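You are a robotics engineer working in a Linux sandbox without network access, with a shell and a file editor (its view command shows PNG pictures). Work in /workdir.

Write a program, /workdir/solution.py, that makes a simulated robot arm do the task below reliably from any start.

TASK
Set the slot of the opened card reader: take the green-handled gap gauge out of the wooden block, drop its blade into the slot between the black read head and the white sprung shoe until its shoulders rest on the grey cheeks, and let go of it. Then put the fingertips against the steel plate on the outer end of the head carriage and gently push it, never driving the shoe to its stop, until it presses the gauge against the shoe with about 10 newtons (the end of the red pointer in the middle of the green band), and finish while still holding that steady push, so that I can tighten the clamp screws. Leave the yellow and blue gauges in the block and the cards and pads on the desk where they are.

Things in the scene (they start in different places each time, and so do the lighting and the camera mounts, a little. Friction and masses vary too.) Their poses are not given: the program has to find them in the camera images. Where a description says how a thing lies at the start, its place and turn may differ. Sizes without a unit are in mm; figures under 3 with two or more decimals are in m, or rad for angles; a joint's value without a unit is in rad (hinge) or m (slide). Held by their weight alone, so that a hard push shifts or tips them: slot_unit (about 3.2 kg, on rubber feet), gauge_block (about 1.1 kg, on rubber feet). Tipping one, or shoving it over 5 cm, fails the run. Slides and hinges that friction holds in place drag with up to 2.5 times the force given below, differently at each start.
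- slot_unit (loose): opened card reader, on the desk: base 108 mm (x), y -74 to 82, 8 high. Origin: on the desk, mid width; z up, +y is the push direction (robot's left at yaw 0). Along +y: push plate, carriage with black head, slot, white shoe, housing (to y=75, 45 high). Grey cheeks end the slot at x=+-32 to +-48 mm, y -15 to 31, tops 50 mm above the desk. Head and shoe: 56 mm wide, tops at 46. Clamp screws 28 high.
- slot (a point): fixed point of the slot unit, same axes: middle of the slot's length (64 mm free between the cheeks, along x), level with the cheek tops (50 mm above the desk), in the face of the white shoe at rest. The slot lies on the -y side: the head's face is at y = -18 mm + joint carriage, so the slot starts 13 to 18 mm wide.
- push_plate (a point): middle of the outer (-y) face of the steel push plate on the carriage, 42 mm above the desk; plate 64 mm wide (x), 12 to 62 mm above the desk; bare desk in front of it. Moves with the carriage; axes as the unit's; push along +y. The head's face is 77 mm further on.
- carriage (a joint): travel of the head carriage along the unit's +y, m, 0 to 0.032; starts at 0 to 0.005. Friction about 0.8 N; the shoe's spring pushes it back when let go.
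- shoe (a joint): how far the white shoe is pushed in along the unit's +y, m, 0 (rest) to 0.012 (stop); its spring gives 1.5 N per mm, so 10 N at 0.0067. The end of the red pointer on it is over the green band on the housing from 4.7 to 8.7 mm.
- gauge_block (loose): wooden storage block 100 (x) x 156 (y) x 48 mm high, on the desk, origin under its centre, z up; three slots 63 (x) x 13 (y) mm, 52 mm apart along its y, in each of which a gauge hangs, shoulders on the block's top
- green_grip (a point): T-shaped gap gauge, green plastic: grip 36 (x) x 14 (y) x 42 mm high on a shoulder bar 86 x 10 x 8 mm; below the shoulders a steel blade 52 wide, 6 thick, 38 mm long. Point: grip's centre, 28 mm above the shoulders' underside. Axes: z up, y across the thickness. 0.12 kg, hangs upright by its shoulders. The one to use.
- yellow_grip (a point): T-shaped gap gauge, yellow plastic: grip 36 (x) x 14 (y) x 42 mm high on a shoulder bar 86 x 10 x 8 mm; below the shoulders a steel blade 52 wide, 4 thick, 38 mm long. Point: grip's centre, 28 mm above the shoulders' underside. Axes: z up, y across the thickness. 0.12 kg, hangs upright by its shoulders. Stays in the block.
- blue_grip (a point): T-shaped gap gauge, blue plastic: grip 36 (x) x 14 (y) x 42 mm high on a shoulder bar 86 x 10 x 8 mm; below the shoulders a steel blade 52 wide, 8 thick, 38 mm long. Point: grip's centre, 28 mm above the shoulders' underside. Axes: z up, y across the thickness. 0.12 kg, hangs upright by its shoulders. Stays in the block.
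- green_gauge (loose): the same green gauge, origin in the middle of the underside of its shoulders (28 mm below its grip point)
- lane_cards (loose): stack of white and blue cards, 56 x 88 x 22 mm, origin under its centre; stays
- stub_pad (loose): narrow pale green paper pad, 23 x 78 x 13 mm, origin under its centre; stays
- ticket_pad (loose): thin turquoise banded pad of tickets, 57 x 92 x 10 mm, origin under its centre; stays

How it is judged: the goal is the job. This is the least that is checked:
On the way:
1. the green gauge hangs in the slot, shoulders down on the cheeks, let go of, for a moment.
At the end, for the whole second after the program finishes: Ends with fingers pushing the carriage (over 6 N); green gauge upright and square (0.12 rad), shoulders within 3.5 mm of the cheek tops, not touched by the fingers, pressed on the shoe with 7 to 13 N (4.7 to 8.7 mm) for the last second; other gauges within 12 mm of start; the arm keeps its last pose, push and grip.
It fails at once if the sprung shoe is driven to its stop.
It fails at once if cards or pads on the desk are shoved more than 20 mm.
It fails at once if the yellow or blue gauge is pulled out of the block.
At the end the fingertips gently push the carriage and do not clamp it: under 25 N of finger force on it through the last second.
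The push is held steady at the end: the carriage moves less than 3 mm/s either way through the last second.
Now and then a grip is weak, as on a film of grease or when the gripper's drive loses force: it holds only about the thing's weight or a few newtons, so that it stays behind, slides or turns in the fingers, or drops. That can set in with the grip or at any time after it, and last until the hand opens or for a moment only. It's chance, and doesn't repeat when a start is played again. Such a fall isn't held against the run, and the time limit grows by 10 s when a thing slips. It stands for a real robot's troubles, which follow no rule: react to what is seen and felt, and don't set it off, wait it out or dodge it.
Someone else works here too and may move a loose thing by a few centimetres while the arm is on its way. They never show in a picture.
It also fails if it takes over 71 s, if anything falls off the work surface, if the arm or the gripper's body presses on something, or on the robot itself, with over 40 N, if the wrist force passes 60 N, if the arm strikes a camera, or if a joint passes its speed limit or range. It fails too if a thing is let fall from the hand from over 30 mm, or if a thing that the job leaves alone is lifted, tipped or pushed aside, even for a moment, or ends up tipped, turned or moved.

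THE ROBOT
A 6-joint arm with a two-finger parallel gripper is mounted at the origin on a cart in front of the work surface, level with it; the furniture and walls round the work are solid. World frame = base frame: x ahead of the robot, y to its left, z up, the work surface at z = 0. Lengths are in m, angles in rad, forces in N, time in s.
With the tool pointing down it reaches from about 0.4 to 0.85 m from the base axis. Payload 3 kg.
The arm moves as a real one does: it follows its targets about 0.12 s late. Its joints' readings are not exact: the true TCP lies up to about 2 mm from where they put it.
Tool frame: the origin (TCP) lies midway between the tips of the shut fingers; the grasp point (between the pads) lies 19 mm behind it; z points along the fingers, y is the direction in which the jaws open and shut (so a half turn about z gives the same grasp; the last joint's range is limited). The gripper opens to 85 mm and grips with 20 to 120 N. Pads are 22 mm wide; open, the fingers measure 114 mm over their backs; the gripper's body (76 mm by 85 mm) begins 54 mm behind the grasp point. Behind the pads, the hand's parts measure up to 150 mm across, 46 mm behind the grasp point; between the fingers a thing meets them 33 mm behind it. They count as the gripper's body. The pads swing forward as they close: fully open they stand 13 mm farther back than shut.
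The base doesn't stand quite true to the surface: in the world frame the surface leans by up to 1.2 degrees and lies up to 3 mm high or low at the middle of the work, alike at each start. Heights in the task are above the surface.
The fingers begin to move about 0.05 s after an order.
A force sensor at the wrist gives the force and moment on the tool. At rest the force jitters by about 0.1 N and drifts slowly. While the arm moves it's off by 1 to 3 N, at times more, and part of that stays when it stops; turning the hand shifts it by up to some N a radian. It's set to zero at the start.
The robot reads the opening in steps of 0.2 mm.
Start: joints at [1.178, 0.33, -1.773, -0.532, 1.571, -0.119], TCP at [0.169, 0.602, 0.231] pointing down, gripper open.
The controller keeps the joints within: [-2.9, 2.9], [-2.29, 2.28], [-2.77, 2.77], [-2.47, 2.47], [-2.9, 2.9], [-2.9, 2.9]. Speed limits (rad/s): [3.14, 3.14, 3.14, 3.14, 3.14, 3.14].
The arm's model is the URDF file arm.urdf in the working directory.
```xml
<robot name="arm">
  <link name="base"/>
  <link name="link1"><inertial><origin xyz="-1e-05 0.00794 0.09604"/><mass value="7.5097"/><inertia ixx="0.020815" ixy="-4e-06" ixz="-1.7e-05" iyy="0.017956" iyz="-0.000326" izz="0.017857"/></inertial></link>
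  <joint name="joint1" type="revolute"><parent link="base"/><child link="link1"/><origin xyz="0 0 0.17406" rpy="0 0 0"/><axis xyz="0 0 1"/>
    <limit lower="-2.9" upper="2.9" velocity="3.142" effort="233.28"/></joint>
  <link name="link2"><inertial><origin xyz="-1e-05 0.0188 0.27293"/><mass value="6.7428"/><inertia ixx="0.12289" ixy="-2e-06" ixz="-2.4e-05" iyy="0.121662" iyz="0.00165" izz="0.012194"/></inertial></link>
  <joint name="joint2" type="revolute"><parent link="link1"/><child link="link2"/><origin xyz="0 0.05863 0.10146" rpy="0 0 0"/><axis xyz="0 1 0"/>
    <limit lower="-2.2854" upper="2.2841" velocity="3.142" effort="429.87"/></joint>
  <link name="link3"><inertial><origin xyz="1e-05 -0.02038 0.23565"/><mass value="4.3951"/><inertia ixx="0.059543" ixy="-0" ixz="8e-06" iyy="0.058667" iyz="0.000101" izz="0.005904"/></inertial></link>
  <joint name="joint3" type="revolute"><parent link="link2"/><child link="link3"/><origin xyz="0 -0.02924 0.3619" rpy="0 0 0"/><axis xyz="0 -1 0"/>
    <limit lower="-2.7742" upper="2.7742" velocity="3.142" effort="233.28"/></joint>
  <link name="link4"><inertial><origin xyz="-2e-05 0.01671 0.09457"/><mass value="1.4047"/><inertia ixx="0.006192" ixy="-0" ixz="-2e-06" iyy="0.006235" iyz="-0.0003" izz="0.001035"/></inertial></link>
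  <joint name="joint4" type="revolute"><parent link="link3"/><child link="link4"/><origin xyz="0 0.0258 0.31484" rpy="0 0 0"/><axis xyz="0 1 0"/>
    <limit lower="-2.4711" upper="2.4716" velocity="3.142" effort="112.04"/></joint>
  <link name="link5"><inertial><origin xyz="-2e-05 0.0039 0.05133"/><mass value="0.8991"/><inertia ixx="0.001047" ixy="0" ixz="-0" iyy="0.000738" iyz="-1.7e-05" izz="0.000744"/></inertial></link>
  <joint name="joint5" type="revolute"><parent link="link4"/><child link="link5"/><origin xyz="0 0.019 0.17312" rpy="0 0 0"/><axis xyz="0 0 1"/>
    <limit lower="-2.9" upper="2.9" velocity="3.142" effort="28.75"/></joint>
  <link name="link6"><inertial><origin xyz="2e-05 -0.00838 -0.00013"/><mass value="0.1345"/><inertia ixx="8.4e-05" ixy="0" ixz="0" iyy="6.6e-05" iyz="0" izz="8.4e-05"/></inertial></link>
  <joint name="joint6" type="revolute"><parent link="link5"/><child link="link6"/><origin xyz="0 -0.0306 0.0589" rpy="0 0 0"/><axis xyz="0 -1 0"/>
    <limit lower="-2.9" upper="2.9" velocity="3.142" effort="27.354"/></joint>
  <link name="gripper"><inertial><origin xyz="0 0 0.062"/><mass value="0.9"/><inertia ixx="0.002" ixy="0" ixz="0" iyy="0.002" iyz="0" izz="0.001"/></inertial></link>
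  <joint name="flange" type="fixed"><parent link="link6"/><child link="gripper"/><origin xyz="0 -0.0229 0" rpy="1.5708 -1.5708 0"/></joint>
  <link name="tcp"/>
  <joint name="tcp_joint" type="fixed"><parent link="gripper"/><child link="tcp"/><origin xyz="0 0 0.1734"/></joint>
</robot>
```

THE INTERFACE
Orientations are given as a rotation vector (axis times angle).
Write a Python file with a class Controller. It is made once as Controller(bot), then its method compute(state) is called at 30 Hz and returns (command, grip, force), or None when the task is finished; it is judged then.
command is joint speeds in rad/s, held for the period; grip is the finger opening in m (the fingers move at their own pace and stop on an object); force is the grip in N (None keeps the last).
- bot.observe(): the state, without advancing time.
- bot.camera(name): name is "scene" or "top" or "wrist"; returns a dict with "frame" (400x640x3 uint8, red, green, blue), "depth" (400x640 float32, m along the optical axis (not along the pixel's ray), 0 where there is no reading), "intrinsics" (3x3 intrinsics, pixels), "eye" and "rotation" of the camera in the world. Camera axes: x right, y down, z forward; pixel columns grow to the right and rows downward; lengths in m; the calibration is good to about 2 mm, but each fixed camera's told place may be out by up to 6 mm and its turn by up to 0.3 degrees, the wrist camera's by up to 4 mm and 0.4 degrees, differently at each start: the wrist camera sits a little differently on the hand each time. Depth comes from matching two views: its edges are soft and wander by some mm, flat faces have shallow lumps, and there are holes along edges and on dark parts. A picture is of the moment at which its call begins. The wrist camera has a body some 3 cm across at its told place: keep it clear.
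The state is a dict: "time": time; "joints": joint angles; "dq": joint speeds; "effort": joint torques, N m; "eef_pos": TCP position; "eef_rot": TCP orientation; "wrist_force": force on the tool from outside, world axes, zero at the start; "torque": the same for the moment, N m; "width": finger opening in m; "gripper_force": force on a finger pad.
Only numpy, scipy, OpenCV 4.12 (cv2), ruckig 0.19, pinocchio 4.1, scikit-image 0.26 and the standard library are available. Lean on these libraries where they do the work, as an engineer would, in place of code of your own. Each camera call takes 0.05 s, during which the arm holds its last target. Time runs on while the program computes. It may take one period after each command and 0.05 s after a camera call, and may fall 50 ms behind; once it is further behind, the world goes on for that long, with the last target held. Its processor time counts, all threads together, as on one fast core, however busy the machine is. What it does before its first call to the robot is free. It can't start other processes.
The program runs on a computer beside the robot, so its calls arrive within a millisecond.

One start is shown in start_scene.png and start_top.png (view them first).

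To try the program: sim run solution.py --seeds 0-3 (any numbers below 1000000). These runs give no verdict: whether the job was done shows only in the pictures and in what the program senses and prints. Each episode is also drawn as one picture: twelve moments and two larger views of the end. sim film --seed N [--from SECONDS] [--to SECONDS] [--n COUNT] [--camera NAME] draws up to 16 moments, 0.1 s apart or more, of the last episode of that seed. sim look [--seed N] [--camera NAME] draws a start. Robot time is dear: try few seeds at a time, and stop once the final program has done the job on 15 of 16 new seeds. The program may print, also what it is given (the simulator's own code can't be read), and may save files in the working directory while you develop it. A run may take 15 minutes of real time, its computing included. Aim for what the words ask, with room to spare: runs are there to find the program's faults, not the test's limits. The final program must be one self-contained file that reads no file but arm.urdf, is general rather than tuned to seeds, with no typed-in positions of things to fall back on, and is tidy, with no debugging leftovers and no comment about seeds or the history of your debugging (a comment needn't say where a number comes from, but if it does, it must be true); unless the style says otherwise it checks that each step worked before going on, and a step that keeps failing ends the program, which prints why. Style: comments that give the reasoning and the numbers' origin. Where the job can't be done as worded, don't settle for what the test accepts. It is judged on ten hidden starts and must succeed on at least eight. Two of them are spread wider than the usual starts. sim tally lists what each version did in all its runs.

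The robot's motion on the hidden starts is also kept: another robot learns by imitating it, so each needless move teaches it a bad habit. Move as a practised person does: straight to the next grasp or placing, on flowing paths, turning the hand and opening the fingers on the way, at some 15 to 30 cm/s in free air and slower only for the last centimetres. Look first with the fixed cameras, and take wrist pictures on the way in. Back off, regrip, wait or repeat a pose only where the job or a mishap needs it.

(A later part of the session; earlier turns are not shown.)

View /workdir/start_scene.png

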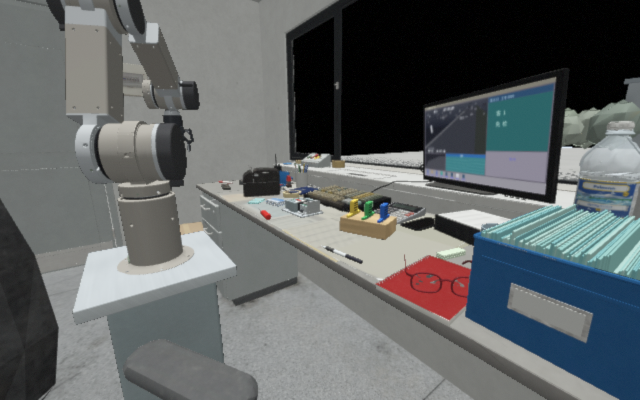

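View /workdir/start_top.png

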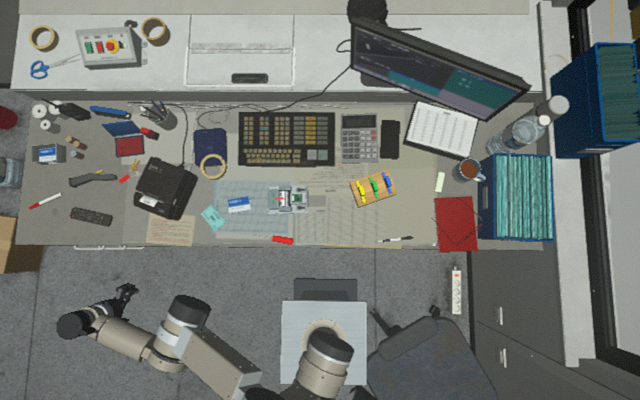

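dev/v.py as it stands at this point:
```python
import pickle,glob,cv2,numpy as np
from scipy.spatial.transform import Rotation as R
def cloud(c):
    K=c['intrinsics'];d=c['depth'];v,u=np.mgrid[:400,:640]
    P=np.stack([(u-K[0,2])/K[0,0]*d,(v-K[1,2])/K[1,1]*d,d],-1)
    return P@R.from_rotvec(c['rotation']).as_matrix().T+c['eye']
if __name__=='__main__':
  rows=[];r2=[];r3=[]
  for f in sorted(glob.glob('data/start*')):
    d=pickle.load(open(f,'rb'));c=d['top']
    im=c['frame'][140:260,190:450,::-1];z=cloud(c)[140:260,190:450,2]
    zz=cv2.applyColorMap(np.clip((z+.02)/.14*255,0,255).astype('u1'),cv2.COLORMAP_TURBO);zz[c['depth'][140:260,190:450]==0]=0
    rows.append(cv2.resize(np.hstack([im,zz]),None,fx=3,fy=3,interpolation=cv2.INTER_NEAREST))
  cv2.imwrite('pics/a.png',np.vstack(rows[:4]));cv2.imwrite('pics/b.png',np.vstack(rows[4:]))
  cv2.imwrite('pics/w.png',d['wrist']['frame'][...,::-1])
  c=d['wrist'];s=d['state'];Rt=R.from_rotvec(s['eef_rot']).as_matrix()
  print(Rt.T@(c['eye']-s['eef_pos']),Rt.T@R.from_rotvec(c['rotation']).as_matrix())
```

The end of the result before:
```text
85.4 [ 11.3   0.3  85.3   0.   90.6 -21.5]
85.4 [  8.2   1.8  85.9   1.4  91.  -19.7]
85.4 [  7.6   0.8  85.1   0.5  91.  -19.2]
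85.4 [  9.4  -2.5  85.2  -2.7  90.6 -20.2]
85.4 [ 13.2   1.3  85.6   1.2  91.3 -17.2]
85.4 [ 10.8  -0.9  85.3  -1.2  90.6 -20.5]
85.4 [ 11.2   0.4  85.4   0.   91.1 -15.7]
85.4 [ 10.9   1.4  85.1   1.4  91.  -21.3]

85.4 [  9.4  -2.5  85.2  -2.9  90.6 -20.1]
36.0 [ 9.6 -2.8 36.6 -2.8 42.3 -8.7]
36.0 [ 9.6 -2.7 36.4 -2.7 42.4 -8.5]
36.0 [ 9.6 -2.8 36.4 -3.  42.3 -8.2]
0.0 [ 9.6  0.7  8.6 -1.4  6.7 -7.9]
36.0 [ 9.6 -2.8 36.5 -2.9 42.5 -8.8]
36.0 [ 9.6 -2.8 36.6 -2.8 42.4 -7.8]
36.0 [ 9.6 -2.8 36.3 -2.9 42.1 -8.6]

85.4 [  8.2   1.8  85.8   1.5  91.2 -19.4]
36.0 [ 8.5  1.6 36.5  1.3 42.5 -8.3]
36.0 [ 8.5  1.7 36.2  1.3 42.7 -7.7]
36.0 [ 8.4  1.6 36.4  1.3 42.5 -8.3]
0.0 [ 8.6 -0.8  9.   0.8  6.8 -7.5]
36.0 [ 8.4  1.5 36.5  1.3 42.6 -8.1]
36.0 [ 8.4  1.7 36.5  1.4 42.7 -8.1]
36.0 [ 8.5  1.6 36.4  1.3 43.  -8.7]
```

```bash
cd /workdir; cat > dev/v7.py <<'E'
import sys;sys.path.insert(0,'dev')
from v import *
def show(c,mn):
    hsv=cv2.cvtColor(c['frame'],cv2.COLOR_RGB2HSV);P=cloud(c)
    for name,m in(('G',(hsv[...,0]>45)&(hsv[...,0]<88)&(hsv[...,1]>70)&(hsv[...,2]>25)),('R',((hsv[...,0]<8)|(hsv[...,0]>170))&(hsv[...,1]>110)&(hsv[...,2]>50))):
        n,l,st,_=cv2.connectedComponentsWithStats(m.astype('u1'))
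        for i in range(1,n):
            k=(l==i)&(c['depth']>0)
            if k.sum()<mn:continue
            p=np.median(P[k],0)
            if .35<p[0]<.75 and abs(p[1])<.45 and p[2]>.025: print('  ',name,k.sum(),p.round(3),np.percentile(hsv[k],[5,50,95],axis=0).T.astype(int).tolist())
for f in sorted(glob.glob('data/start*')):
    print(f);show(pickle.load(open(f,'rb'))['top'],8)
for f in sorted(glob.glob('data/survey*')):
    p=pickle.load(open(f,'rb'))[0]
    for i in(2,8):print(f,i);show(p[i],50)
E
python3 dev/v7.py; python3 -c "
import ruckig;print(dir(ruckig.InputParameter(2)),dir(ruckig.Trajectory(2)))"
```

```text
data/start_1799217925073.pkl
   G 76 [ 0.53  -0.244  0.083] [[51, 69, 71], [112, 191, 224], [65, 200, 226]]
   G 49 [ 0.493 -0.042  0.046] [[65, 76, 77], [72, 113, 141], [122, 145, 179]]
   G 8 [0.499 0.051 0.051] [[67, 69, 71], [71, 100, 115], [180, 192, 197]]
   R 12 [0.49  0.032 0.047] [[0, 1, 2], [117, 154, 198], [226, 240, 247]]
data/start_1799217925255.pkl
   G 71 [ 0.488 -0.171  0.071] [[47, 66, 70], [129, 179, 223], [75, 158, 189]]
   G 49 [0.498 0.144 0.043] [[70, 73, 75], [76, 119, 146], [84, 128, 158]]
   R 14 [0.524 0.217 0.041] [[1, 1, 2], [117, 169, 206], [170, 233, 239]]
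   R 129 [0.383 0.158 0.026] [[0, 2, 4], [135, 239, 255], [161, 210, 228]]
data/start_1799217925349.pkl
   G 83 [ 0.616 -0.324  0.084] [[52, 68, 71], [132, 208, 245], [61, 156, 187]]
   G 50 [0.528 0.137 0.043] [[68, 74, 76], [75, 115, 153], [83, 116, 141]]
   R 16 [0.549 0.206 0.047] [[0, 1, 2], [119, 162, 201], [169, 234, 240]]
data/start_1799217925421.pkl
   G 74 [ 0.581 -0.253  0.086] [[49, 67, 70], [139, 199, 235], [62, 173, 196]]
   G 61 [0.527 0.088 0.044] [[69, 74, 76], [75, 122, 150], [88, 141, 175]]
   R 17 [0.507 0.156 0.041] [[0, 2, 6], [120, 164, 212], [203, 238, 244]]
data/start_1799217935320.pkl
   G 72 [ 0.581 -0.175  0.071] [[47, 68, 71], [111, 180, 214], [138, 213, 239]]
   G 49 [ 0.578 -0.012  0.036] [[60, 77, 79], [80, 119, 151], [97, 126, 152]]
   G 8 [0.559 0.081 0.043] [[68, 70, 74], [80, 118, 142], [149, 168, 180]]
   G 9 [0.537 0.073 0.04 ] [[68, 70, 78], [78, 112, 147], [149, 169, 189]]
   R 16 [0.557 0.058 0.035] [[0, 1, 179], [116, 158, 194], [185, 240, 247]]
data/start_1799217935488.pkl
   G 98 [ 0.533 -0.34   0.072] [[52, 69, 72], [122, 204, 234], [42, 203, 237]]
   G 8 [0.52  0.113 0.049] [[69, 69, 72], [80, 106, 149], [158, 178, 184]]
   G 8 [0.498 0.118 0.047] [[68, 68, 70], [84, 125, 152], [166, 185, 210]]
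   G 47 [0.488 0.024 0.039] [[70, 75, 78], [79, 112, 140], [92, 109, 130]]
   R 14 [0.504 0.097 0.04 ] [[0, 1, 2], [121, 174, 190], [224, 245, 253]]
data/start_1799217935824.pkl
   G 89 [ 0.608 -0.364  0.077] [[51, 69, 72], [131, 215, 245], [37, 166, 205]]
   G 51 [0.504 0.2   0.034] [[70, 75, 76], [78, 123, 145], [79, 115, 144]]
   R 19 [0.525 0.27  0.033] [[0, 1, 2], [113, 167, 213], [181, 235, 249]]
data/start_1799217936216.pkl
   G 72 [ 0.608 -0.245  0.064] [[49, 66, 69], [96, 152, 186], [74, 174, 204]]
   G 45 [0.504 0.068 0.038] [[72, 75, 77], [75, 99, 122], [98, 119, 141]]
   R 15 [0.51  0.144 0.04 ] [[0, 1, 55], [116, 161, 192], [183, 231, 239]]
data/survey_1799218091473.pkl 2
   G 1562 [0.53  0.087 0.045] [[72, 74, 76], [94, 106, 113], [102, 106, 110]]
   G 93 [0.51  0.177 0.051] [[66, 67, 70], [94, 165, 174], [71, 125, 129]]
   G 90 [0.488 0.17  0.051] [[66, 67, 68], [96, 167, 177], [70, 124, 128]]
   R 407 [0.506 0.152 0.052] [[0, 1, 2], [136, 195, 202], [144, 179, 182]]
   R 1588 [0.382 0.172 0.027] [[0, 1, 3], [191, 229, 249], [87, 162, 185]]
data/survey_1799218091473.pkl 8
   G 3740 [ 0.599 -0.26   0.102] [[47, 61, 66], [129, 153, 183], [61, 113, 118]]
data/survey_1799218091798.pkl 2
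   G 96 [0.532 0.232 0.049] [[68, 69, 73], [100, 189, 203], [60, 112, 116]]
   G 92 [0.509 0.24  0.049] [[68, 70, 73], [82, 191, 204], [53, 111, 115]]
   G 1343 [0.49  0.147 0.042] [[75, 77, 79], [89, 138, 154], [64, 76, 83]]
   R 375 [0.512 0.215 0.051] [[0, 1, 3], [164, 225, 241], [126, 150, 153]]
data/survey_1799218091798.pkl 8
   G 3870 [ 0.501 -0.171  0.098] [[66, 70, 72], [156, 212, 245], [45, 102, 109]]
Traceback (most recent call last):
  File "<string>", line 2, in <module>
    import ruckig;print(dir(ruckig.InputParameter(2)),dir(ruckig.Trajectory(2)))
    ^^^^^^^^^^^^^
ImportError: libstdc++.so.6: cannot open shared object file: No such file or directory
```

```bash
cd /workdir; which python3; python3 -c "
import numpy, ruckig;print([a for a in dir(ruckig.InputParameter(2)) if a[0]!='_'],[a for a in dir(ruckig.Trajectory(2)) if a[0]!='_'])"; python3 -c "import cv2,pinocchio,ruckig;print('ok')"
```

```text
/bin/python3
['control_interface', 'current_acceleration', 'current_position', 'current_velocity', 'degrees_of_freedom', 'duration_discretization', 'enabled', 'intermediate_positions', 'interrupt_calculation_duration', 'max_acceleration', 'max_jerk', 'max_position', 'max_velocity', 'min_acceleration', 'min_position', 'min_velocity', 'minimum_duration', 'per_dof_control_interface', 'per_dof_synchronization', 'per_section_max_acceleration', 'per_section_max_jerk', 'per_section_max_position', 'per_section_max_velocity', 'per_section_min_acceleration', 'per_section_min_position', 'per_section_min_velocity', 'per_section_minimum_duration', 'synchronization', 'target_acceleration', 'target_position', 'target_velocity', 'validate'] ['at_time', 'degrees_of_freedom', 'duration', 'get_first_time_at_position', 'independent_min_durations', 'intermediate_durations', 'position_extrema', 'profiles']
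ok
```

```bash
cd /workdir; cat > solution.py <<'E'
"""Set the card reader's slot: green gauge into the slot, then a steady 10 N push.

The top camera finds the reader and the gauge to about a centimetre; wrist
pictures taken on the way in refine that to about a millimetre and catch things
that have been moved. The job is written as generators that yield once per
control period. Lengths are in m, poses are pinocchio SE3s in the world frame.
"""
import itertools

import numpy as np
import cv2
import pinocchio as pin
import ruckig
from scipy.optimize import least_squares
from scipy.spatial.transform import Rotation

cv2.setNumThreads(1)  # processor time is counted over all threads

DT = 1 / 30
MM = 1e-3
UP = np.array([0.0, 0.0, 1.0])
POINT_DOWN = np.diag([1.0, -1.0, -1.0])

# --- The gauge, origin under its shoulders (task sheet): centre, half size.
GAUGE_BOXES = np.array([[[0, 0, 28], [18, 7, 21]],           # grip
                        [[0, 0, 4], [43, 5, 4]]]) * MM       # shoulder bar
BLADE_BOX = np.array([[0, 0, -19], [26, 3, 19]]) * MM
BLADE_LENGTH = 38 * MM
BLADE_THICKNESS = 6 * MM
GRIP_TOP = 49 * MM
STORED_TOP = 48 * MM + GRIP_TOP  # tops of the gauges that hang in the block

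# --- The reader, origin on the desk. Task sheet, except for the shoe's face,
# the landmarks and the carriage's body, which were measured in wrist pictures.
CHEEK_TOP = 50 * MM
SHOE_FACE = 10 * MM
HEAD_FACE = SHOE_FACE - 18 * MM    # at carriage travel 0
PLATE_FACE = HEAD_FACE - 77 * MM   # likewise
PLATE_TOP = 62 * MM
START_TRAVEL = 2.5 * MM            # middle of the carriage's starting range
SPRING = 1500.0                    # N/m
PRESS = 10.0                       # N wanted on the shoe
# Coloured rectangles on its top: centre, then size along x and y.
POINTER = np.array([0, 28, 47.5]) * MM, np.array([7, 32]) * MM
BOARD = np.array([0, -43, 39]) * MM, np.array([32, 40]) * MM  # on the carriage
BANDS = [(np.array([x, 51, 45]) * MM, np.array([12, 4]) * MM) for x in (-12, 12)]
# Its skyline, later rows on top: |x| from, to, y from, to, height.
SKYLINE = np.array([[0, 54, -74, 82, 8], [0, 20, -77, -14, 39], [0, 28, -15, -5, 46],
                    [0, 28, 10, 19, 46], [0, 38, 33, 75, 45], [32, 48, -15, 31, 50],
                    [0, 32, -83, -76, 62]]) * MM

# --- The hand.
PAD_HALF_WIDTH = 11 * MM
GRIP_FORCE = 60.0      # ample for 0.12 kg, and keeps it from turning in the pads
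JAW_MARGIN = 22 * MM   # 11 mm each side of the grip, and as much to its neighbours
CRUISE_SPEED = 0.28
LIFT_SPEED = 0.20
TURN_SPEED = 1.5       # rad/s
TRIES = 4


class GiveUp(Exception):
    """A step keeps failing; the text says which."""


def unit_pose(x, y, z, yaw):
    return pin.SE3(pin.rpy.rpyToMatrix(0.0, 0.0, yaw), np.array([x, y, z], float))


def shifted(x, y, z):
    return unit_pose(x, y, z, 0.0)


def yaw_of(pose):
    return np.arctan2(pose.rotation[1, 0], pose.rotation[0, 0])


def to_world(pose, points):
    return points @ pose.rotation.T + pose.translation


def to_local(pose, points):
    return (points - pose.translation) @ pose.rotation


def box_corners(box):
    return box[0] + box[1] * np.array(list(itertools.product((-1, 1), repeat=3)))


def box_distance(points, box):
    """Signed distance from points to an axis-aligned box, negative inside."""
    excess = np.abs(points - box[0]) - box[1]
    return np.linalg.norm(np.maximum(excess, 0), axis=1) + np.minimum(excess.max(1), 0)


def thin(array, count):
    return array[::max(1, len(array) // count)]


GAUGE_CORNERS = np.array([box_corners(box) for box in GAUGE_BOXES])


# ------------------------------------------------------------------ seeing

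class View:
    """One picture, with a world point for each pixel that has a depth."""

    def __init__(self, picture, eye_shift=0.0):
        self.k = picture["intrinsics"]
        self.pose = pin.SE3(pin.exp3(np.asarray(picture["rotation"], float)),
                            picture["eye"] + eye_shift)
        self.depth = picture["depth"]
        self.valid = self.depth > 0
        self.hsv = cv2.cvtColor(picture["frame"], cv2.COLOR_RGB2HSV)
        rows, cols = np.indices(self.depth.shape, np.float32, sparse=True)
        scaled = cv2.merge([cols * self.depth, rows * self.depth, self.depth])
        unproject = np.c_[self.pose.rotation @ np.linalg.inv(self.k), self.pose.translation]
        self.points = cv2.transform(scaled, unproject)

    # Hues in OpenCV's half degrees, as seen under several lightings: gauge and
    # bands 47 to 73, circuit board 68 to 79, pointer within 6 of 0.
    def green(self, saturation):
        return cv2.inRange(self.hsv, (45, saturation, 22), (86, 255, 255))

    def red(self):
        return (cv2.inRange(self.hsv, (0, 110, 45), (8, 255, 255))
                | cv2.inRange(self.hsv, (170, 110, 45), (180, 255, 255)))

    def blobs(self, mask, least):
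        """Yield (outline in pixels, 3D points) for each patch of the mask."""
        for outline in cv2.findContours(mask, cv2.RETR_EXTERNAL, cv2.CHAIN_APPROX_NONE)[0]:
            u, v, w, h = cv2.boundingRect(outline)
            if w * h < least:
                continue
            window = np.s_[v:v + h, u:u + w]
            inside = cv2.drawContours(np.zeros((h, w), np.uint8), [outline], 0, 255, -1,
                                      offset=(-u, -v))
            inside = (inside & mask[window] > 0) & self.valid[window]
            if inside.sum() >= least:
                yield outline[:, 0], self.points[window][inside].astype(float)

    def project(self, points):
        pixels = to_local(self.pose, points) @ self.k.T
        return pixels[:, :2] / pixels[:, 2:]

    def on_level(self, pixels, z):
        """Where the pixels' rays meet the level plane at height z."""
        rays = np.c_[pixels, np.ones(len(pixels))] @ (self.pose.rotation @ np.linalg.inv(self.k)).T
        eye = self.pose.translation
        return eye + rays * ((z - eye[2]) / rays[:, 2:])

    def pixel_size(self, point):
        return to_local(self.pose, point)[2] / self.k[0, 0]


def in_reach(points):
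    """The arm's reach with the tool down, and a little more, ahead of the base."""
    return (points[..., 0] > 0.3) & (np.hypot(points[..., 0], points[..., 1]) < 0.9)


class Desk:
    """The desk's plane as the top camera sees it."""

    def __init__(self, view):
        points = view.points[::2, ::2][view.valid[::2, ::2]].astype(float)
        points = points[in_reach(points) & (np.abs(points[:, 2]) < 0.03)]
        rows = np.c_[points[:, :2], np.ones(len(points))]
        near = np.ones(len(points), bool)
        for tolerance in (12, 8, 6, 5, 5):  # mm; sheds the things lying on it
            self.plane = np.linalg.lstsq(rows[near], points[near, 2], rcond=None)[0]
            near = np.abs(self.height(points)) < tolerance * MM

    def height(self, points):
        return points[..., 2] - points[..., :2] @ self.plane[:2] - self.plane[2]


def wrist_mount_error(view, tool, width):
    """How far off the wrist camera's told place is, in tool axes.

    The open pads are in the picture and their true place is known: inner faces
    symmetric about y = 0, near edges at x = 11 mm. An error along z is left,
    since it drops out between gauge and reader.
    """
    points = to_local(tool, view.points[view.valid & (view.depth < 0.2)])
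    x, y, z = points.T
    off_pad = np.abs(np.abs(y) - width / 2)
    pads = (z > -38 * MM) & (z < 0) & (np.abs(x) < 20 * MM) & (off_pad < 12 * MM)
    if pads.sum() < 300:
        raise GiveUp("the wrist camera does not see the finger pads")
    edge = np.percentile(x[pads], 85)  # the edge faces fill a good third of these pixels
    inner = pads & (x < edge - 4 * MM) & (x > edge - 14 * MM) & (off_pad < 6 * MM)
    middle = (np.median(y[inner & (y > 0)]) + np.median(y[inner & (y < 0)])) / 2
    return np.array([edge - PAD_HALF_WIDTH, middle, 0.0])


class Reader:
    """The card reader's pose and the travel of its carriage."""

    def __init__(self, pose, travel=START_TRAVEL):
        self.pose, self.travel = pose, travel

    @property
    def seat(self):
        """Pose of a gauge that hangs in the middle of the slot."""
        return self.pose * shifted(0, (SHOE_FACE + HEAD_FACE + self.travel) / 2, CHEEK_TOP)

    def holds(self, gauge):
        """Whether the gauge hangs in the slot, its shoulders on the cheeks."""
        local = self.seat.actInv(gauge)
        return (np.all(np.abs(local.translation) < np.array([9, 9, 3]) * MM)
                and local.rotation[2, 2] > np.cos(0.15) and abs(local.rotation[0, 0]) > np.cos(0.25))

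    def is_marking(self, points):
        """Which points lie on the reader's own green parts, board and bands."""
        x, y, z = to_local(self.pose, points).T
        board = (np.abs(y - BOARD[0][1] - self.travel) < 25 * MM) & (z < 44 * MM)
        bands = (np.abs(y - BANDS[0][0][1]) < 8 * MM) & (z < 49 * MM)
        return (np.abs(x) < 24 * MM) & (board | bands)


def spot_reader(view, desk):
    """Find the reader in a top picture: a red pointer with its skyline round it."""
    cloud = view.points[view.valid & in_reach(view.points)].astype(float)
    best_misfit, best = 9 * MM, None
    for _, red in view.blobs(view.red(), 5):
        centre, height = np.median(red, axis=0), np.median(desk.height(red))
        if not (in_reach(centre) and 25 * MM < height < 65 * MM and len(red) < 60):
            continue
        near = cloud[np.linalg.norm(cloud[:, :2] - centre[:2], axis=1) < 0.13]
        heights = desk.height(near)
        for yaw in np.radians(np.arange(0, 360, 4)):
            pose = unit_pose(*centre[:2], centre[2] - height, yaw) * shifted(0, -POINTER[0][1], 0)
            x, y, _ = to_local(pose, near).T
            x = np.abs(x)
            model = np.zeros(len(near))
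            for x0, x1, y0, y1, top in SKYLINE:
                model[(x >= x0) & (x < x1) & (y >= y0) & (y < y1)] = top
            footprint = (x < 65 * MM) & (np.abs(y) < 90 * MM)
            misfit = np.minimum(np.abs(heights - model), 25 * MM)[footprint].mean()
            if misfit < best_misfit:
                best_misfit, best = misfit, Reader(pose)
    return best


def measure_reader(view, guess):
    """Refine the reader's pose from its coloured landmarks in a wrist picture.

    Colour edges are sharp where depth edges wander, so depth only gives each
    patch's height. A patch of the wrong size is partly hidden and is not used.
    """
    def rectangles(mask):
        for outline, points in view.blobs(mask, 25):
            centre = np.median(points, axis=0)
            flat = view.on_level(outline, centre[2])[:, :2] - centre[:2]
            middle, sides, angle = cv2.minAreaRect((flat / MM).astype(np.float32))
            # The outline runs through pixel centres, half a pixel inside the edge.
            sides = np.array(sides) * MM + 0.5 * view.pixel_size(centre)
            corners = cv2.boxPoints((middle, tuple(sides / MM), angle)) * MM + centre[:2]
            yield np.c_[corners, np.full(4, centre[2])], np.sort(sides)

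    def match(found, landmark, pose, reach):
        """Pair the corners of the patch that fits a landmark with the model's."""
        centre, size = landmark
        for corners, sides in found:
            local = to_local(pose, corners)
            offset = local.mean(0) - centre
            if (np.abs(sides - np.sort(size)).max() < 3 * MM and abs(offset[2]) < 15 * MM
                    and np.linalg.norm(offset[:2]) < reach):
                model = box_corners((centre, np.r_[size / 2, 0]))[::2]
                order = np.linalg.norm((local - offset)[:, None] - model, axis=2).argmin(1)
                print('   lm', (sides*1e3).round(1), (offset*1e3).round(1)) if DEBUG else None
                return [(corners, model[order], landmark is BOARD)]
        return []

    def solve(pairs):
        def residuals(v):
            pose = unit_pose(*v[:4])
            misses = [to_world(pose, model + [0, v[4] * rides, 0]) - seen
                      for seen, model, rides in pairs]
            # The weak last term keeps the old travel if only one side of the slot is seen.
            return np.r_[np.ravel(misses), 0.05 * (v[4] - guess.travel)]
        start = np.r_[guess.pose.translation, yaw_of(guess.pose), guess.travel]
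        fit = least_squares(residuals, start, method="lm")
        return Reader(unit_pose(*fit.x[:4]), fit.x[4]), np.abs(fit.fun).max()

    greens = list(rectangles(view.green(60)))
    pairs = (match(greens, BOARD, guess.pose, 0.1)
             + match(list(rectangles(view.red())), POINTER, guess.pose, 0.1))
    if not pairs:
        return None
    rough = solve(pairs)[0]
    for band in BANDS:
        pairs += match(greens, band, rough.pose, 6 * MM)
    reader, worst = solve(pairs)
    print('   reader', len(pairs), (reader.pose.translation*1e3).round(1), round(np.degrees(yaw_of(reader.pose)),2), round(reader.travel*1e3,2), round(worst*1e3,2)) if DEBUG else None
    return reader if worst < 4 * MM else None


def green_patches(view, reader, least):
    """The green patches that could be the gauge, the largest first."""
    mask = view.green(95)
    rows, cols = np.nonzero(mask)
    marks = reader.is_marking(view.points[rows, cols]) & view.valid[rows, cols]
    mask[rows[marks], cols[marks]] = 0
    patches = [patch for patch in view.blobs(mask, least)
               if in_reach(np.median(patch[1], axis=0))]
    return sorted(patches, key=lambda patch: -len(patch[1]))


def upright_guess(points):
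    """Pose of an upright gauge with these surface points: its bar is the long axis."""
    along = np.linalg.eigh(np.cov(points[:, :2].T))[1][:, -1]
    top = points[points[:, 2] > np.percentile(points[:, 2], 70)].mean(0)
    return unit_pose(top[0], top[1], top[2] - GRIP_TOP, np.arctan2(along[1], along[0]))


def spot_gauge(view, desk, reader):
    """Rough pose of the gauge from a top picture."""
    for _, points in green_patches(view, reader, 25):
        length = np.linalg.norm(np.ptp(points[:, :2], axis=0))
        if 0.04 < length < 0.13 and -0.01 < np.median(desk.height(points)) < 0.13:
            return upright_guess(points)
    return None


def measure_gauge(view, reader, guess):
    """Fit the gauge's two green boxes to its outline and depth in a wrist picture."""
    patches = [(outline, points) for outline, points in green_patches(view, reader, 150)
               if np.linalg.norm(np.median(points, axis=0) - guess.translation) < 0.15]
    if not patches:
        return None
    # A finger may cut the gauge into several patches.
    centre = np.median(patches[0][1], axis=0)
    patches = [p for p in patches if np.linalg.norm(np.median(p[1], axis=0) - centre) < 0.06]
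    points = thin(np.vstack([p[1] for p in patches]), 150)
    outline = np.vstack([p[0] for p in patches])
    outline = outline[((outline > 1) & (outline < np.array(view.depth.shape[::-1]) - 2)).all(1)]
    outline = thin(outline, 150).astype(float)
    scale = view.pixel_size(centre)

    def residuals(pose):
        local = to_local(pose, points)
        surface = np.minimum(*(box_distance(local, box) for box in GAUGE_BOXES))
        outside = []
        for corners in GAUGE_CORNERS:
            hull = view.project(to_world(pose, corners))
            hull = hull[cv2.convexHull(hull.astype(np.float32), returnPoints=False)[:, 0]]
            edges = np.roll(hull, -1, axis=0) - hull
            normals = edges[:, ::-1] * [1, -1] / np.linalg.norm(edges, axis=1)[:, None]
            outside.append((outline @ normals.T - (hull * normals).sum(1)).max(1))
        # Depth is the less exact of the two, so it counts half.
        return np.r_[(np.minimum(*outside) + 0.5) * scale, 0.5 * surface] / MM

    def fit_from(rotation):
        pose = pin.SE3(rotation, points.mean(0) - rotation @ [0, 0, 25 * MM])
        # First a wide basin, then a loss that ignores outline made by the fingers.
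        for loss, width in (("soft_l1", 3.0), ("cauchy", 0.6)):
            def moved(v, start=pose):
                return start * pin.exp6(np.r_[v[:3] * MM, v[3:] * 0.03])
            fit = least_squares(lambda v: residuals(moved(v)), np.zeros(6), loss=loss,
                                f_scale=width, ftol=3e-3, max_nfev=12)
            pose = moved(fit.x)
        return np.minimum(np.abs(fit.fun), 3.0).mean(), pose

    # The expected attitude nearly always fits. If not, the gauge has turned or
    # fallen: try it upright, then each way round along the points' own axes.
    axes = np.linalg.eigh(np.cov(points.T))[1]
    normal = axes[:, 0]
    rotations = [guess.rotation, upright_guess(points).rotation]
    rotations += [np.c_[np.cross(normal, z), normal, z]
                  for z in (axes[:, 1], -axes[:, 1], axes[:, 2], -axes[:, 2])]
    fits = []
    for rotation in rotations:
        fits.append(fit_from(rotation))
        if fits[-1][0] < 0.6:
            break
    misfit, pose = min(fits, key=lambda fit: fit[0])
    print('   gauge', len(fits), round(misfit,2), (pose.translation*1e3).round(1), np.degrees(pin.rpy.matrixToRpy(pose.rotation)).round(1)) if DEBUG else None
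    return pose if misfit < 1.0 else None


DEBUG = False

# ------------------------------------------------------------------ moving

class Profile:
    """A jerk-limited motion of some coordinates that can be re-aimed at any time."""

    def __init__(self, position, acceleration):
        self.planner = ruckig.Ruckig(len(position), DT)
        self.now = ruckig.InputParameter(len(position))
        self.next = ruckig.OutputParameter(len(position))
        self.now.synchronization = ruckig.Synchronization.Phase  # straight lines
        self.now.max_acceleration = acceleration
        self.now.max_jerk = [6 * a for a in acceleration]
        self.now.max_velocity = [1.0] * len(position)
        self.rest_at(position)

    @property
    def position(self):
        return np.array(self.now.current_position)

    def rest_at(self, position):
        self.now.current_position = self.now.target_position = list(position)
        self.now.current_velocity = self.now.current_acceleration = [0.0] * len(position)
        self.time_left = 0.0

    def aim(self, target, speed):
        if list(target) != self.now.target_position:
            self.time_left = np.inf  # until the next step has planned it
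        self.now.target_position = list(target)
        self.now.max_velocity = list(speed)

    def step(self):
        self.planner.update(self.now, self.next)
        self.next.pass_to_input(self.now)
        self.time_left = max(0.0, self.next.trajectory.duration - self.next.time)


class Arm:
    """Turns tool goals into joint speeds.

    Height is planned apart from the rest (x, y, yaw, pitch, roll), so that
    rising, crossing and coming down overlap into one rounded path.
    """

    def __init__(self):
        self.model = pin.buildModelFromUrdf("arm.urdf")
        self.data = self.model.createData()
        self.tcp = self.model.getFrameId("tcp")
        self.flight = None

    def start(self, joints):
        self.joints = np.array(joints, float)
        pose = self.forward(self.joints)
        self.across = Profile(self.coordinates(pose), [0.6, 0.6, 3.0, 3.0, 3.0])
        self.height = Profile(pose.translation[2:], [1.0])

    def forward(self, joints):
        pin.framesForwardKinematics(self.model, self.data, joints)
        return self.data.oMf[self.tcp].copy()

    def inverse(self, pose, joints):
        """Newton steps from nearby joint angles."""
        for _ in range(3):
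            here = self.forward(joints)
            error = np.r_[pose.translation - here.translation,
                          pin.log3(pose.rotation @ here.rotation.T)]
            jacobian = pin.computeFrameJacobian(self.model, self.data, joints, self.tcp,
                                                pin.LOCAL_WORLD_ALIGNED)
            joints = joints + np.linalg.solve(jacobian, error)
        return joints

    @staticmethod
    def coordinates(pose):
        """x, y, yaw, pitch, roll; the yaw is wound so that the last joint stays in range."""
        x, y, _ = pose.translation
        roll, pitch, yaw = pin.rpy.matrixToRpy(pose.rotation @ POINT_DOWN)
        bearing = np.arctan2(y, x)
        return np.array([x, y, bearing + (yaw - bearing + np.pi) % (2 * np.pi) - np.pi, pitch, roll])

    @staticmethod
    def pose_at(coordinates, z):
        x, y, yaw, pitch, roll = coordinates
        return pin.SE3(pin.rpy.rpyToMatrix(roll, pitch, yaw) @ POINT_DOWN, np.array([x, y, z]))

    @property
    def z(self):
        return self.height.position[0]

    @property
    def pose(self):
        """The commanded pose; the real one follows about 0.12 s later."""
        return self.pose_at(self.across.position, self.z)

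    @property
    def idle(self):
        return self.across.time_left == 0 and self.height.time_left == 0

    def gap(self, goal):
        """Level distance still to go, a turn counted by its sweep 5 cm out."""
        error = self.coordinates(goal) - self.across.position
        return np.linalg.norm(error[:2]) + 0.05 * np.linalg.norm(error[2:])

    def cross_to(self, goal, speed):
        target = self.coordinates(goal)
        if list(target) != self.across.now.target_position or speed != self.speed:
            # Limits hold per axis, so scale them to give this speed along the line.
            way = np.abs(target[:2] - self.across.position[:2]) + 1e-9
            limit = speed * way.max() / np.linalg.norm(way)
            self.across.aim(target, [limit, limit] + [TURN_SPEED] * 3)
        self.speed = speed

    speed = None

    def move(self, goal, speed):
        """Go straight to a goal."""
        self.flight = None
        self.cross_to(goal, speed)
        self.height.aim(goal.translation[2:], [speed])

    def fly(self, goal, leave, cruise, entry, touch):
        """Go up, over and down to a goal.

        Crossing starts at height `leave`, runs at `cruise` and is over by
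        `entry`; the hand then slows down to arrive at the speed `touch`.
        """
        self.flight = dict(goal=goal, leave=leave, cruise=cruise, entry=entry, touch=touch)
        self.height.time_left = np.inf

    def steer(self, goal, leave, cruise, entry, touch):
        gap, z = self.gap(goal), self.z
        lined_up = gap < 2 * MM
        if lined_up or z > min(leave, entry + 0.0 if self.flight.get('x') else leave):
            self.cross_to(goal, CRUISE_SPEED)
        left = self.across.time_left
        sink = min(LIFT_SPEED, touch + 1.5 * max(0.0, z - goal.translation[2]))
        if lined_up:
            self.height.aim(goal.translation[2:], [sink])
        elif z <= leave or gap > 0.09 or left > 0.8:
            # Far to go: climb briskly, or lose height evenly along the way.
            rate = LIFT_SPEED if z < cruise else np.clip((z - cruise) / max(left - 0.8, DT), 0.01, 0.1)
            self.height.aim([cruise], [rate])
        else:
            # Glide so as to reach the entry height just as the crossing ends.
            self.height.aim([goal.translation[2] if z > entry else entry],
                            [np.clip((z - entry) / max(left, DT), 0.005, sink)])

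    def halt(self, pose):
        """Stop at once, and take back most of the lead over the real arm."""
        self.across.rest_at(self.across.position)
        self.height.rest_at(self.height.position)
        self.move(pose, LIFT_SPEED)

    def step(self):
        """Advance one period and return the joint speeds for it."""
        if self.flight:
            self.steer(**self.flight)
        self.across.step()
        self.height.step()
        change = self.inverse(self.pose, self.joints) - self.joints
        change /= max(1.0, np.abs(change).max() / (2.6 * DT))  # under the 3.14 rad/s limit
        self.joints = self.joints + change
        return change / DT


# ------------------------------------------------------------------ the job

class Controller:
    def __init__(self, bot):
        self.bot = bot
        self.arm = Arm()
        self.opening = 0.085
        self.mount_error = np.zeros(3)
        self.job = self.run()

    def compute(self, state):
        self.state = state
        try:
            next(self.job)
        except StopIteration:
            return None
        except GiveUp as reason:
            print(f"Stopped: {reason}.")
            return None
        return self.arm.step(), self.opening, GRIP_FORCE

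    # -- senses

    @property
    def tool(self):
        return pin.SE3(pin.exp3(np.asarray(self.state["eef_rot"], float)),
                       np.asarray(self.state["eef_pos"], float))

    def wrist_view(self):
        """A wrist picture; self.tool is the pose that belongs to it."""
        self.state = self.bot.observe()
        return View(self.bot.camera("wrist"), -self.tool.rotation @ self.mount_error)

    def wait(self, seconds):
        for _ in range(round(seconds / DT)):
            yield

    def until(self, condition):
        """Run the current motion until the condition holds or the motion is over."""
        yield
        while not (condition() or self.arm.idle):
            yield

    def mean_force(self, periods):
        readings = []
        for _ in range(periods):
            yield
            readings.append(self.state["wrist_force"])
        return np.mean(readings, axis=0)

    def run(self):
        self.arm.start(self.state["joints"])
        top = View(self.bot.camera("top"))
        self.mount_error = wrist_mount_error(self.wrist_view(), self.tool, self.state["width"])
        self.desk = Desk(top)
        self.reader = spot_reader(top, self.desk)
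        self.gauge = spot_gauge(top, self.desk, self.reader)
        arm = self.arm

        def nearest(poses):
            return min(poses, key=arm.gap)
        grasps = [unit_pose(0, 0, 12 * MM, a) * pin.SE3(POINT_DOWN, np.zeros(3)) for a in (0, np.pi)]
        self.opening = 14 * MM + JAW_MARGIN
        def fly():
            goal = min((self.gauge * g for g in grasps), key=lambda p: abs(yaw_of(p)))
            arm.fly(goal, 0.10, 0.18, 0.115, 0.04)
            return goal
        goal = fly()
        for cond in (lambda: arm.gap(goal) < 0.10, lambda: arm.z < 0.125):
            yield from self.until(cond)
            v = self.wrist_view()
            self.gauge = measure_gauge(v, self.reader, self.gauge) or self.gauge
            goal = fly()
        yield from self.until(lambda: False)
        yield from self.wait(0.1)
        self.opening = 0
        yield from self.wait(0.4)
        self.hold = self.tool.actInv(self.gauge)
        def fly():
            goal = nearest([self.reader.seat * unit_pose(0, 0, -3 * MM, a) * self.hold.inverse() for a in (0, np.pi)])
            z = goal.translation[2] + 3 * MM - CHEEK_TOP + BLADE_LENGTH
            arm.fly(goal, z + .080 if first else z+.055, z + .115, z + .060, 0.010)
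            return goal, z
        first = True
        goal, z = fly()
        for cond in (lambda: arm.z > z + .055, lambda: arm.gap(goal) < 0.09, lambda: arm.z < z + .072):
            yield from self.until(cond)
            v = self.wrist_view()
            if arm.gap(goal) < .12:
                first = False
                self.reader = measure_reader(v, self.reader) or self.reader
            g = measure_gauge(v, self.reader, self.tool * self.hold)
            if g is not None:
                self.hold = self.tool.actInv(g)
            print('hold', self.state['time'], (self.hold.translation * 1e3).round(1), np.degrees(pin.rpy.matrixToRpy(self.hold.rotation @ POINT_DOWN)).round(1))
            goal, z = fly()
        f0 = yield from self.mean_force(4)
        yield from self.until(lambda: self.state['wrist_force'][2] - f0[2] > 4)
        print('seat', (self.tool.translation - goal.translation) * 1e3, self.state['wrist_force'] - f0)
        arm.halt(self.tool)
        self.opening = 14 * MM + JAW_MARGIN
        yield from self.wait(0.2)
        def fly():
            goal = self.reader.pose * unit_pose(0, PLATE_FACE + self.reader.travel - PAD_HALF_WIDTH - 8 * MM, 38 * MM, np.pi / 2) * pin.SE3(POINT_DOWN, np.zeros(3))
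            z = self.reader.pose.translation[2]
            arm.fly(goal, z + (.1 if first else .065), z + .118, z + .072, 0.03)
            return goal, z
        first = True
        goal, z = fly()
        yield from self.until(lambda: arm.z > z + .112)
        self.opening = 0
        first = False
        for cond in (lambda: arm.across.time_left < 0.7, lambda: arm.z < z + .085):
            yield from self.until(cond)
            v = self.wrist_view()
            self.reader = measure_reader(v, self.reader) or self.reader
            g = measure_gauge(v, self.reader, self.reader.seat)
            print('seated', g is not None and (self.reader.holds(g), self.reader.seat.actInv(g).translation * 1e3))
            goal, z = fly()
        yield from self.until(lambda: False)
        d = self.reader.pose.rotation[:, 1]
        f0 = self.state['wrist_force']
        arm.move(shifted(*(d * (8 * MM + 12 * MM - self.reader.travel + 7 * MM))) * goal, 0.012)
        yield from self.until(lambda: (f0 - self.state['wrist_force']) @ d > 12)
        arm.halt(arm.pose)
        yield from self.wait(1.5)
        v = self.wrist_view()
        measure_reader(v, self.reader)
E
cat > dev/hooks.py <<'E'

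# ---- dev hooks
import pickle as _p, time as _t
DEBUG = True
_Base = Controller
class _Bot:
    def __init__(s,b): s.b=b; s.pics=[]
    def observe(s): return s.b.observe()
    def camera(s,n):
        st=s.b.observe(); c=s.b.camera(n); d=dict(c); d['state']=st; d['name']=n; s.pics.append(d); print(' pic',len(s.pics)-1,n,round(st['time'],2),(st['eef_pos']*1e3).round()); return c
class Controller(_Base):
    def __init__(s,bot):
        s._b=_Bot(bot); s._log=[]; _Base.__init__(s,s._b)
    def compute(s,st):
        try: o=_Base.compute(s,st)
        except Exception:
            import traceback; print(traceback.format_exc()); o=None
        s._log.append((st,s.arm.pose.translation.copy(),s.opening))
        if o is None:
            n='data/run_%d.pkl'%int(_t.time()*1000); print(n)
            _p.dump(dict(pics=s._b.pics,log=s._log,reader=(s.reader.pose.homogeneous,s.reader.travel),mount=s.mount_error),open(n,'wb'))
        return o
E
cat > dev/off.py <<'E'
import sys,glob,pickle,time;sys.path.insert(0,'.')
from solution import *
import solution as S
S.DEBUG=True
for f in sorted(glob.glob('data/start*')):
    d=pickle.load(open(f,'rb'));t=time.process_time();top=View(d['top']);desk=Desk(top);r=spot_reader(top,desk);g=spot_gauge(top,desk,r)
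    print(desk.plane.round(4),r.pose.translation.round(3),round(np.degrees(yaw_of(r.pose))),g.translation.round(3),round(np.degrees(yaw_of(g))),time.process_time()-t)
for f in sorted(glob.glob('data/survey*')):
    p=pickle.load(open(f,'rb'))[0];top=View(p[0]);desk=Desk(top);r=spot_reader(top,desk);g=spot_gauge(top,desk,r)
    tool=lambda c:pin.SE3(pin.exp3(c['state']['eef_rot']),c['state']['eef_pos'])
    me=wrist_mount_error(View(p[1]),tool(p[1]),p[1]['state']['width']);print(me,r.pose.translation,np.degrees(yaw_of(r.pose)),g.translation,np.degrees(yaw_of(g)))
    for c in p[2:]:
        if c['name']!='wrist':continue
        t=time.process_time();v=View(c,-tool(c).rotation@me);t1=time.process_time();r=measure_reader(v,r) or r;t2=time.process_time();g=measure_gauge(v,r,g) or g;print('t',np.diff([t,t1,t2,time.process_time()]).round(3))
E
python3 dev/off.py
```

```text
[ 0.0092 -0.0064  0.0018] [0.49  0.004 0.006] 0 [ 0.535 -0.243  0.051] -170 0.4348011239999998
[ 0.009  -0.0024  0.003 ] [0.514 0.191 0.007] -20 [ 0.491 -0.167  0.048] -179 0.2577099409999999
[ 0.0122 -0.001   0.0012] [0.541 0.179 0.008] -16 [ 0.618 -0.323  0.05 ] -175 0.2433866250000003
[ 0.0119  0.0018 -0.0007] [0.517 0.13  0.006] 20 [ 0.587 -0.253  0.051] 172 0.17046684000000045
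[ 0.0151 -0.0025 -0.007 ] [0.564 0.031 0.001] 16 [ 0.583 -0.173  0.044] 170 0.0853394810000001
[ 0.0141 -0.0036 -0.0045] [0.496 0.07  0.002] -16 [ 0.532 -0.341  0.045] -162 0.24449894299999997
[ 0.0128 -0.0005 -0.0103] [ 0.517  0.244 -0.004] -16 [ 0.609 -0.365  0.04 ] -178 0.31058039500000056
[ 0.0152 -0.0048 -0.0049] [0.506 0.117 0.002] -8 [ 0.609 -0.242  0.044] -156 0.10058010299999953
[-0.0016172  -0.00253871  0.        ] [0.51628954 0.1295524  0.00574138] 19.999999999999996 [ 0.58550923 -0.25354226  0.05120904] 172.28721600980793
   lm [32.  39.8] [-3.4 -3.5 -0.2]
   lm [ 7.8 33.2] [-1.5 -6.6 -1. ]
   lm [ 4.9 12.4] [0.1 0.2 0.5]
   lm [ 4.7 12.5] [0.2 0.  0.8]
   reader 4 [516.4 122.6   5.5] 18.23 3.06 0.82
t [0.005 0.033 0.005]
   lm [31.9 39.9] [ 0.4  2.3 -0. ]
   lm [ 7.7 33.2] [ 0.4 -0.9 -0.5]
   lm [ 4.9 12.5] [-0.   0.2  0.3]
   lm [ 4.9 12.4] [-0.   0.1  0.5]
   reader 4 [517.  122.    5.4] 18.31 3.08 0.77
t [0.115 0.028 0.004]
   lm [31.9 39.8] [-0.2  3.   0.5]
   lm [ 7.7 33.5] [-0.1 -0.1  0.1]
   lm [ 4.7 12.4] [-0.   0.2  0.2]
   lm [ 4.8 12.7] [0.  0.2 0.5]
   reader 4 [516.9 122.    5.9] 18.27 2.96 0.95
t [0.004 0.025 0.004]
   lm [31.9 40.2] [-0.1  2.9  0.1]
   lm [ 7.5 33.2] [-0.  -0.5 -0.7]
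   lm [ 4.4 12.3] [0. 0. 0.]
   lm [ 4.3 12.5] [-0.1  0.1  0.1]
   reader 4 [517.  121.5   5.6] 18.21 3.36 0.71
t [0.005 0.028 0.004]
   gauge 6 0.77 [ 590.3 -261.7   55.3] [  1.   -0.6 171.6]
t [0.005 0.008 0.375]
   gauge 6 0.88 [ 590.3 -264.3   55.4] [ 3.400e+00 -1.000e-01  1.747e+02]
t [0.004 0.006 0.29 ]
   gauge 6 1.24 [ 590.1 -264.1   54.7] [4.200e+00 1.000e-01 1.713e+02]
t [0.005 0.009 0.412]
[-0.00284032  0.00178668  0.        ] [0.51431989 0.19194539 0.00725807] -19.999999999999993 [ 0.49036228 -0.16607521  0.04922138] -179.5497231980902
   lm [32.4 40.3] [-6.1 -4.  -3.9]
   lm [ 7.7 33.4] [-7.  -5.3 -4.2]
   lm [ 5.  12.8] [-0.1  0.5  0.9]
   lm [ 5.1 12.8] [-0.1  0.6  0.8]
   reader 4 [506.4 189.6   3.6] -19.16 0.86 1.17
t [0.003 0.014 0.002]
   lm [32.4 40.4] [0.9 0.2 0.3]
   lm [ 7.8 33.4] [ 1.1 -1.1  0.3]
   lm [ 4.8 12.7] [-0.2  0.6  0.7]
   lm [ 4.8 12.6] [-0.1  0.6  0.5]
   reader 4 [507.1 188.7   4.2] -19.12 0.86 1.19
t [0.003 0.012 0.002]
   lm [32.4 40.2] [-0.3  1.2  0.3]
   lm [ 8.1 33.4] [-0.2  0.2  0.3]
   lm [ 5.  12.7] [-0.2  0.3  0.9]
   lm [ 4.9 12.6] [-0.1  0.4  0.8]
   reader 4 [506.9 189.2   4.9] -19.1 0.78 1.09
t [0.004 0.012 0.002]
   lm [32.1 40.6] [-0.5 -0.6 -0.2]
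   lm [ 7.5 33.5] [-0.2 -1.6 -0.9]
   lm [ 4.5 12.8] [-0.2  0.3  0.1]
   lm [ 4.6 12.7] [0.1 0.4 0.2]
   reader 4 [506.2 188.1   4.5] -19.26 0.78 1.0
t [0.003 0.014 0.003]
   gauge 1 0.39 [ 490.3 -169.5   52.3] [   0.6   -0.  -178. ]
t [0.003 0.006 0.052]
   gauge 1 0.3 [ 490.2 -170.    53.1] [   0.3   -0.8 -178.7]
t [0.004 0.004 0.049]
   gauge 1 0.37 [ 490.3 -170.    51.3] [ 1.000e-01  3.000e-01 -1.787e+02]
t [0.003 0.005 0.034]
```

```bash
cd /workdir; cat > dev/v8.py <<'E'
import sys,glob,pickle,time;sys.path.insert(0,'.')
from solution import *
rows=[]
for f in sorted(glob.glob('data/survey*')):
    p=pickle.load(open(f,'rb'))[0];r=[]
    for i,(u,w) in ((8,(320,130)),(9,(420,110))):
        v=View(p[i]);im=v.hsv;m=v.green(95);s=np.s_[w:w+180,u:u+120]
        fr=cv2.convertScaleAbs(p[i]['frame'][...,::-1],alpha=1.6)
        r+= [fr[s],cv2.applyColorMap(cv2.convertScaleAbs(im[...,0],alpha=2.8),cv2.COLORMAP_TURBO)[s],cv2.cvtColor(m,cv2.COLOR_GRAY2BGR)[s]]
    rows.append(np.hstack(r))
cv2.imwrite('pics/m.png',cv2.resize(np.vstack(rows),None,fx=2.5,fy=2.5,interpolation=cv2.INTER_NEAREST))
E
python3 dev/v8.py
```

View /workdir/pics/m.png

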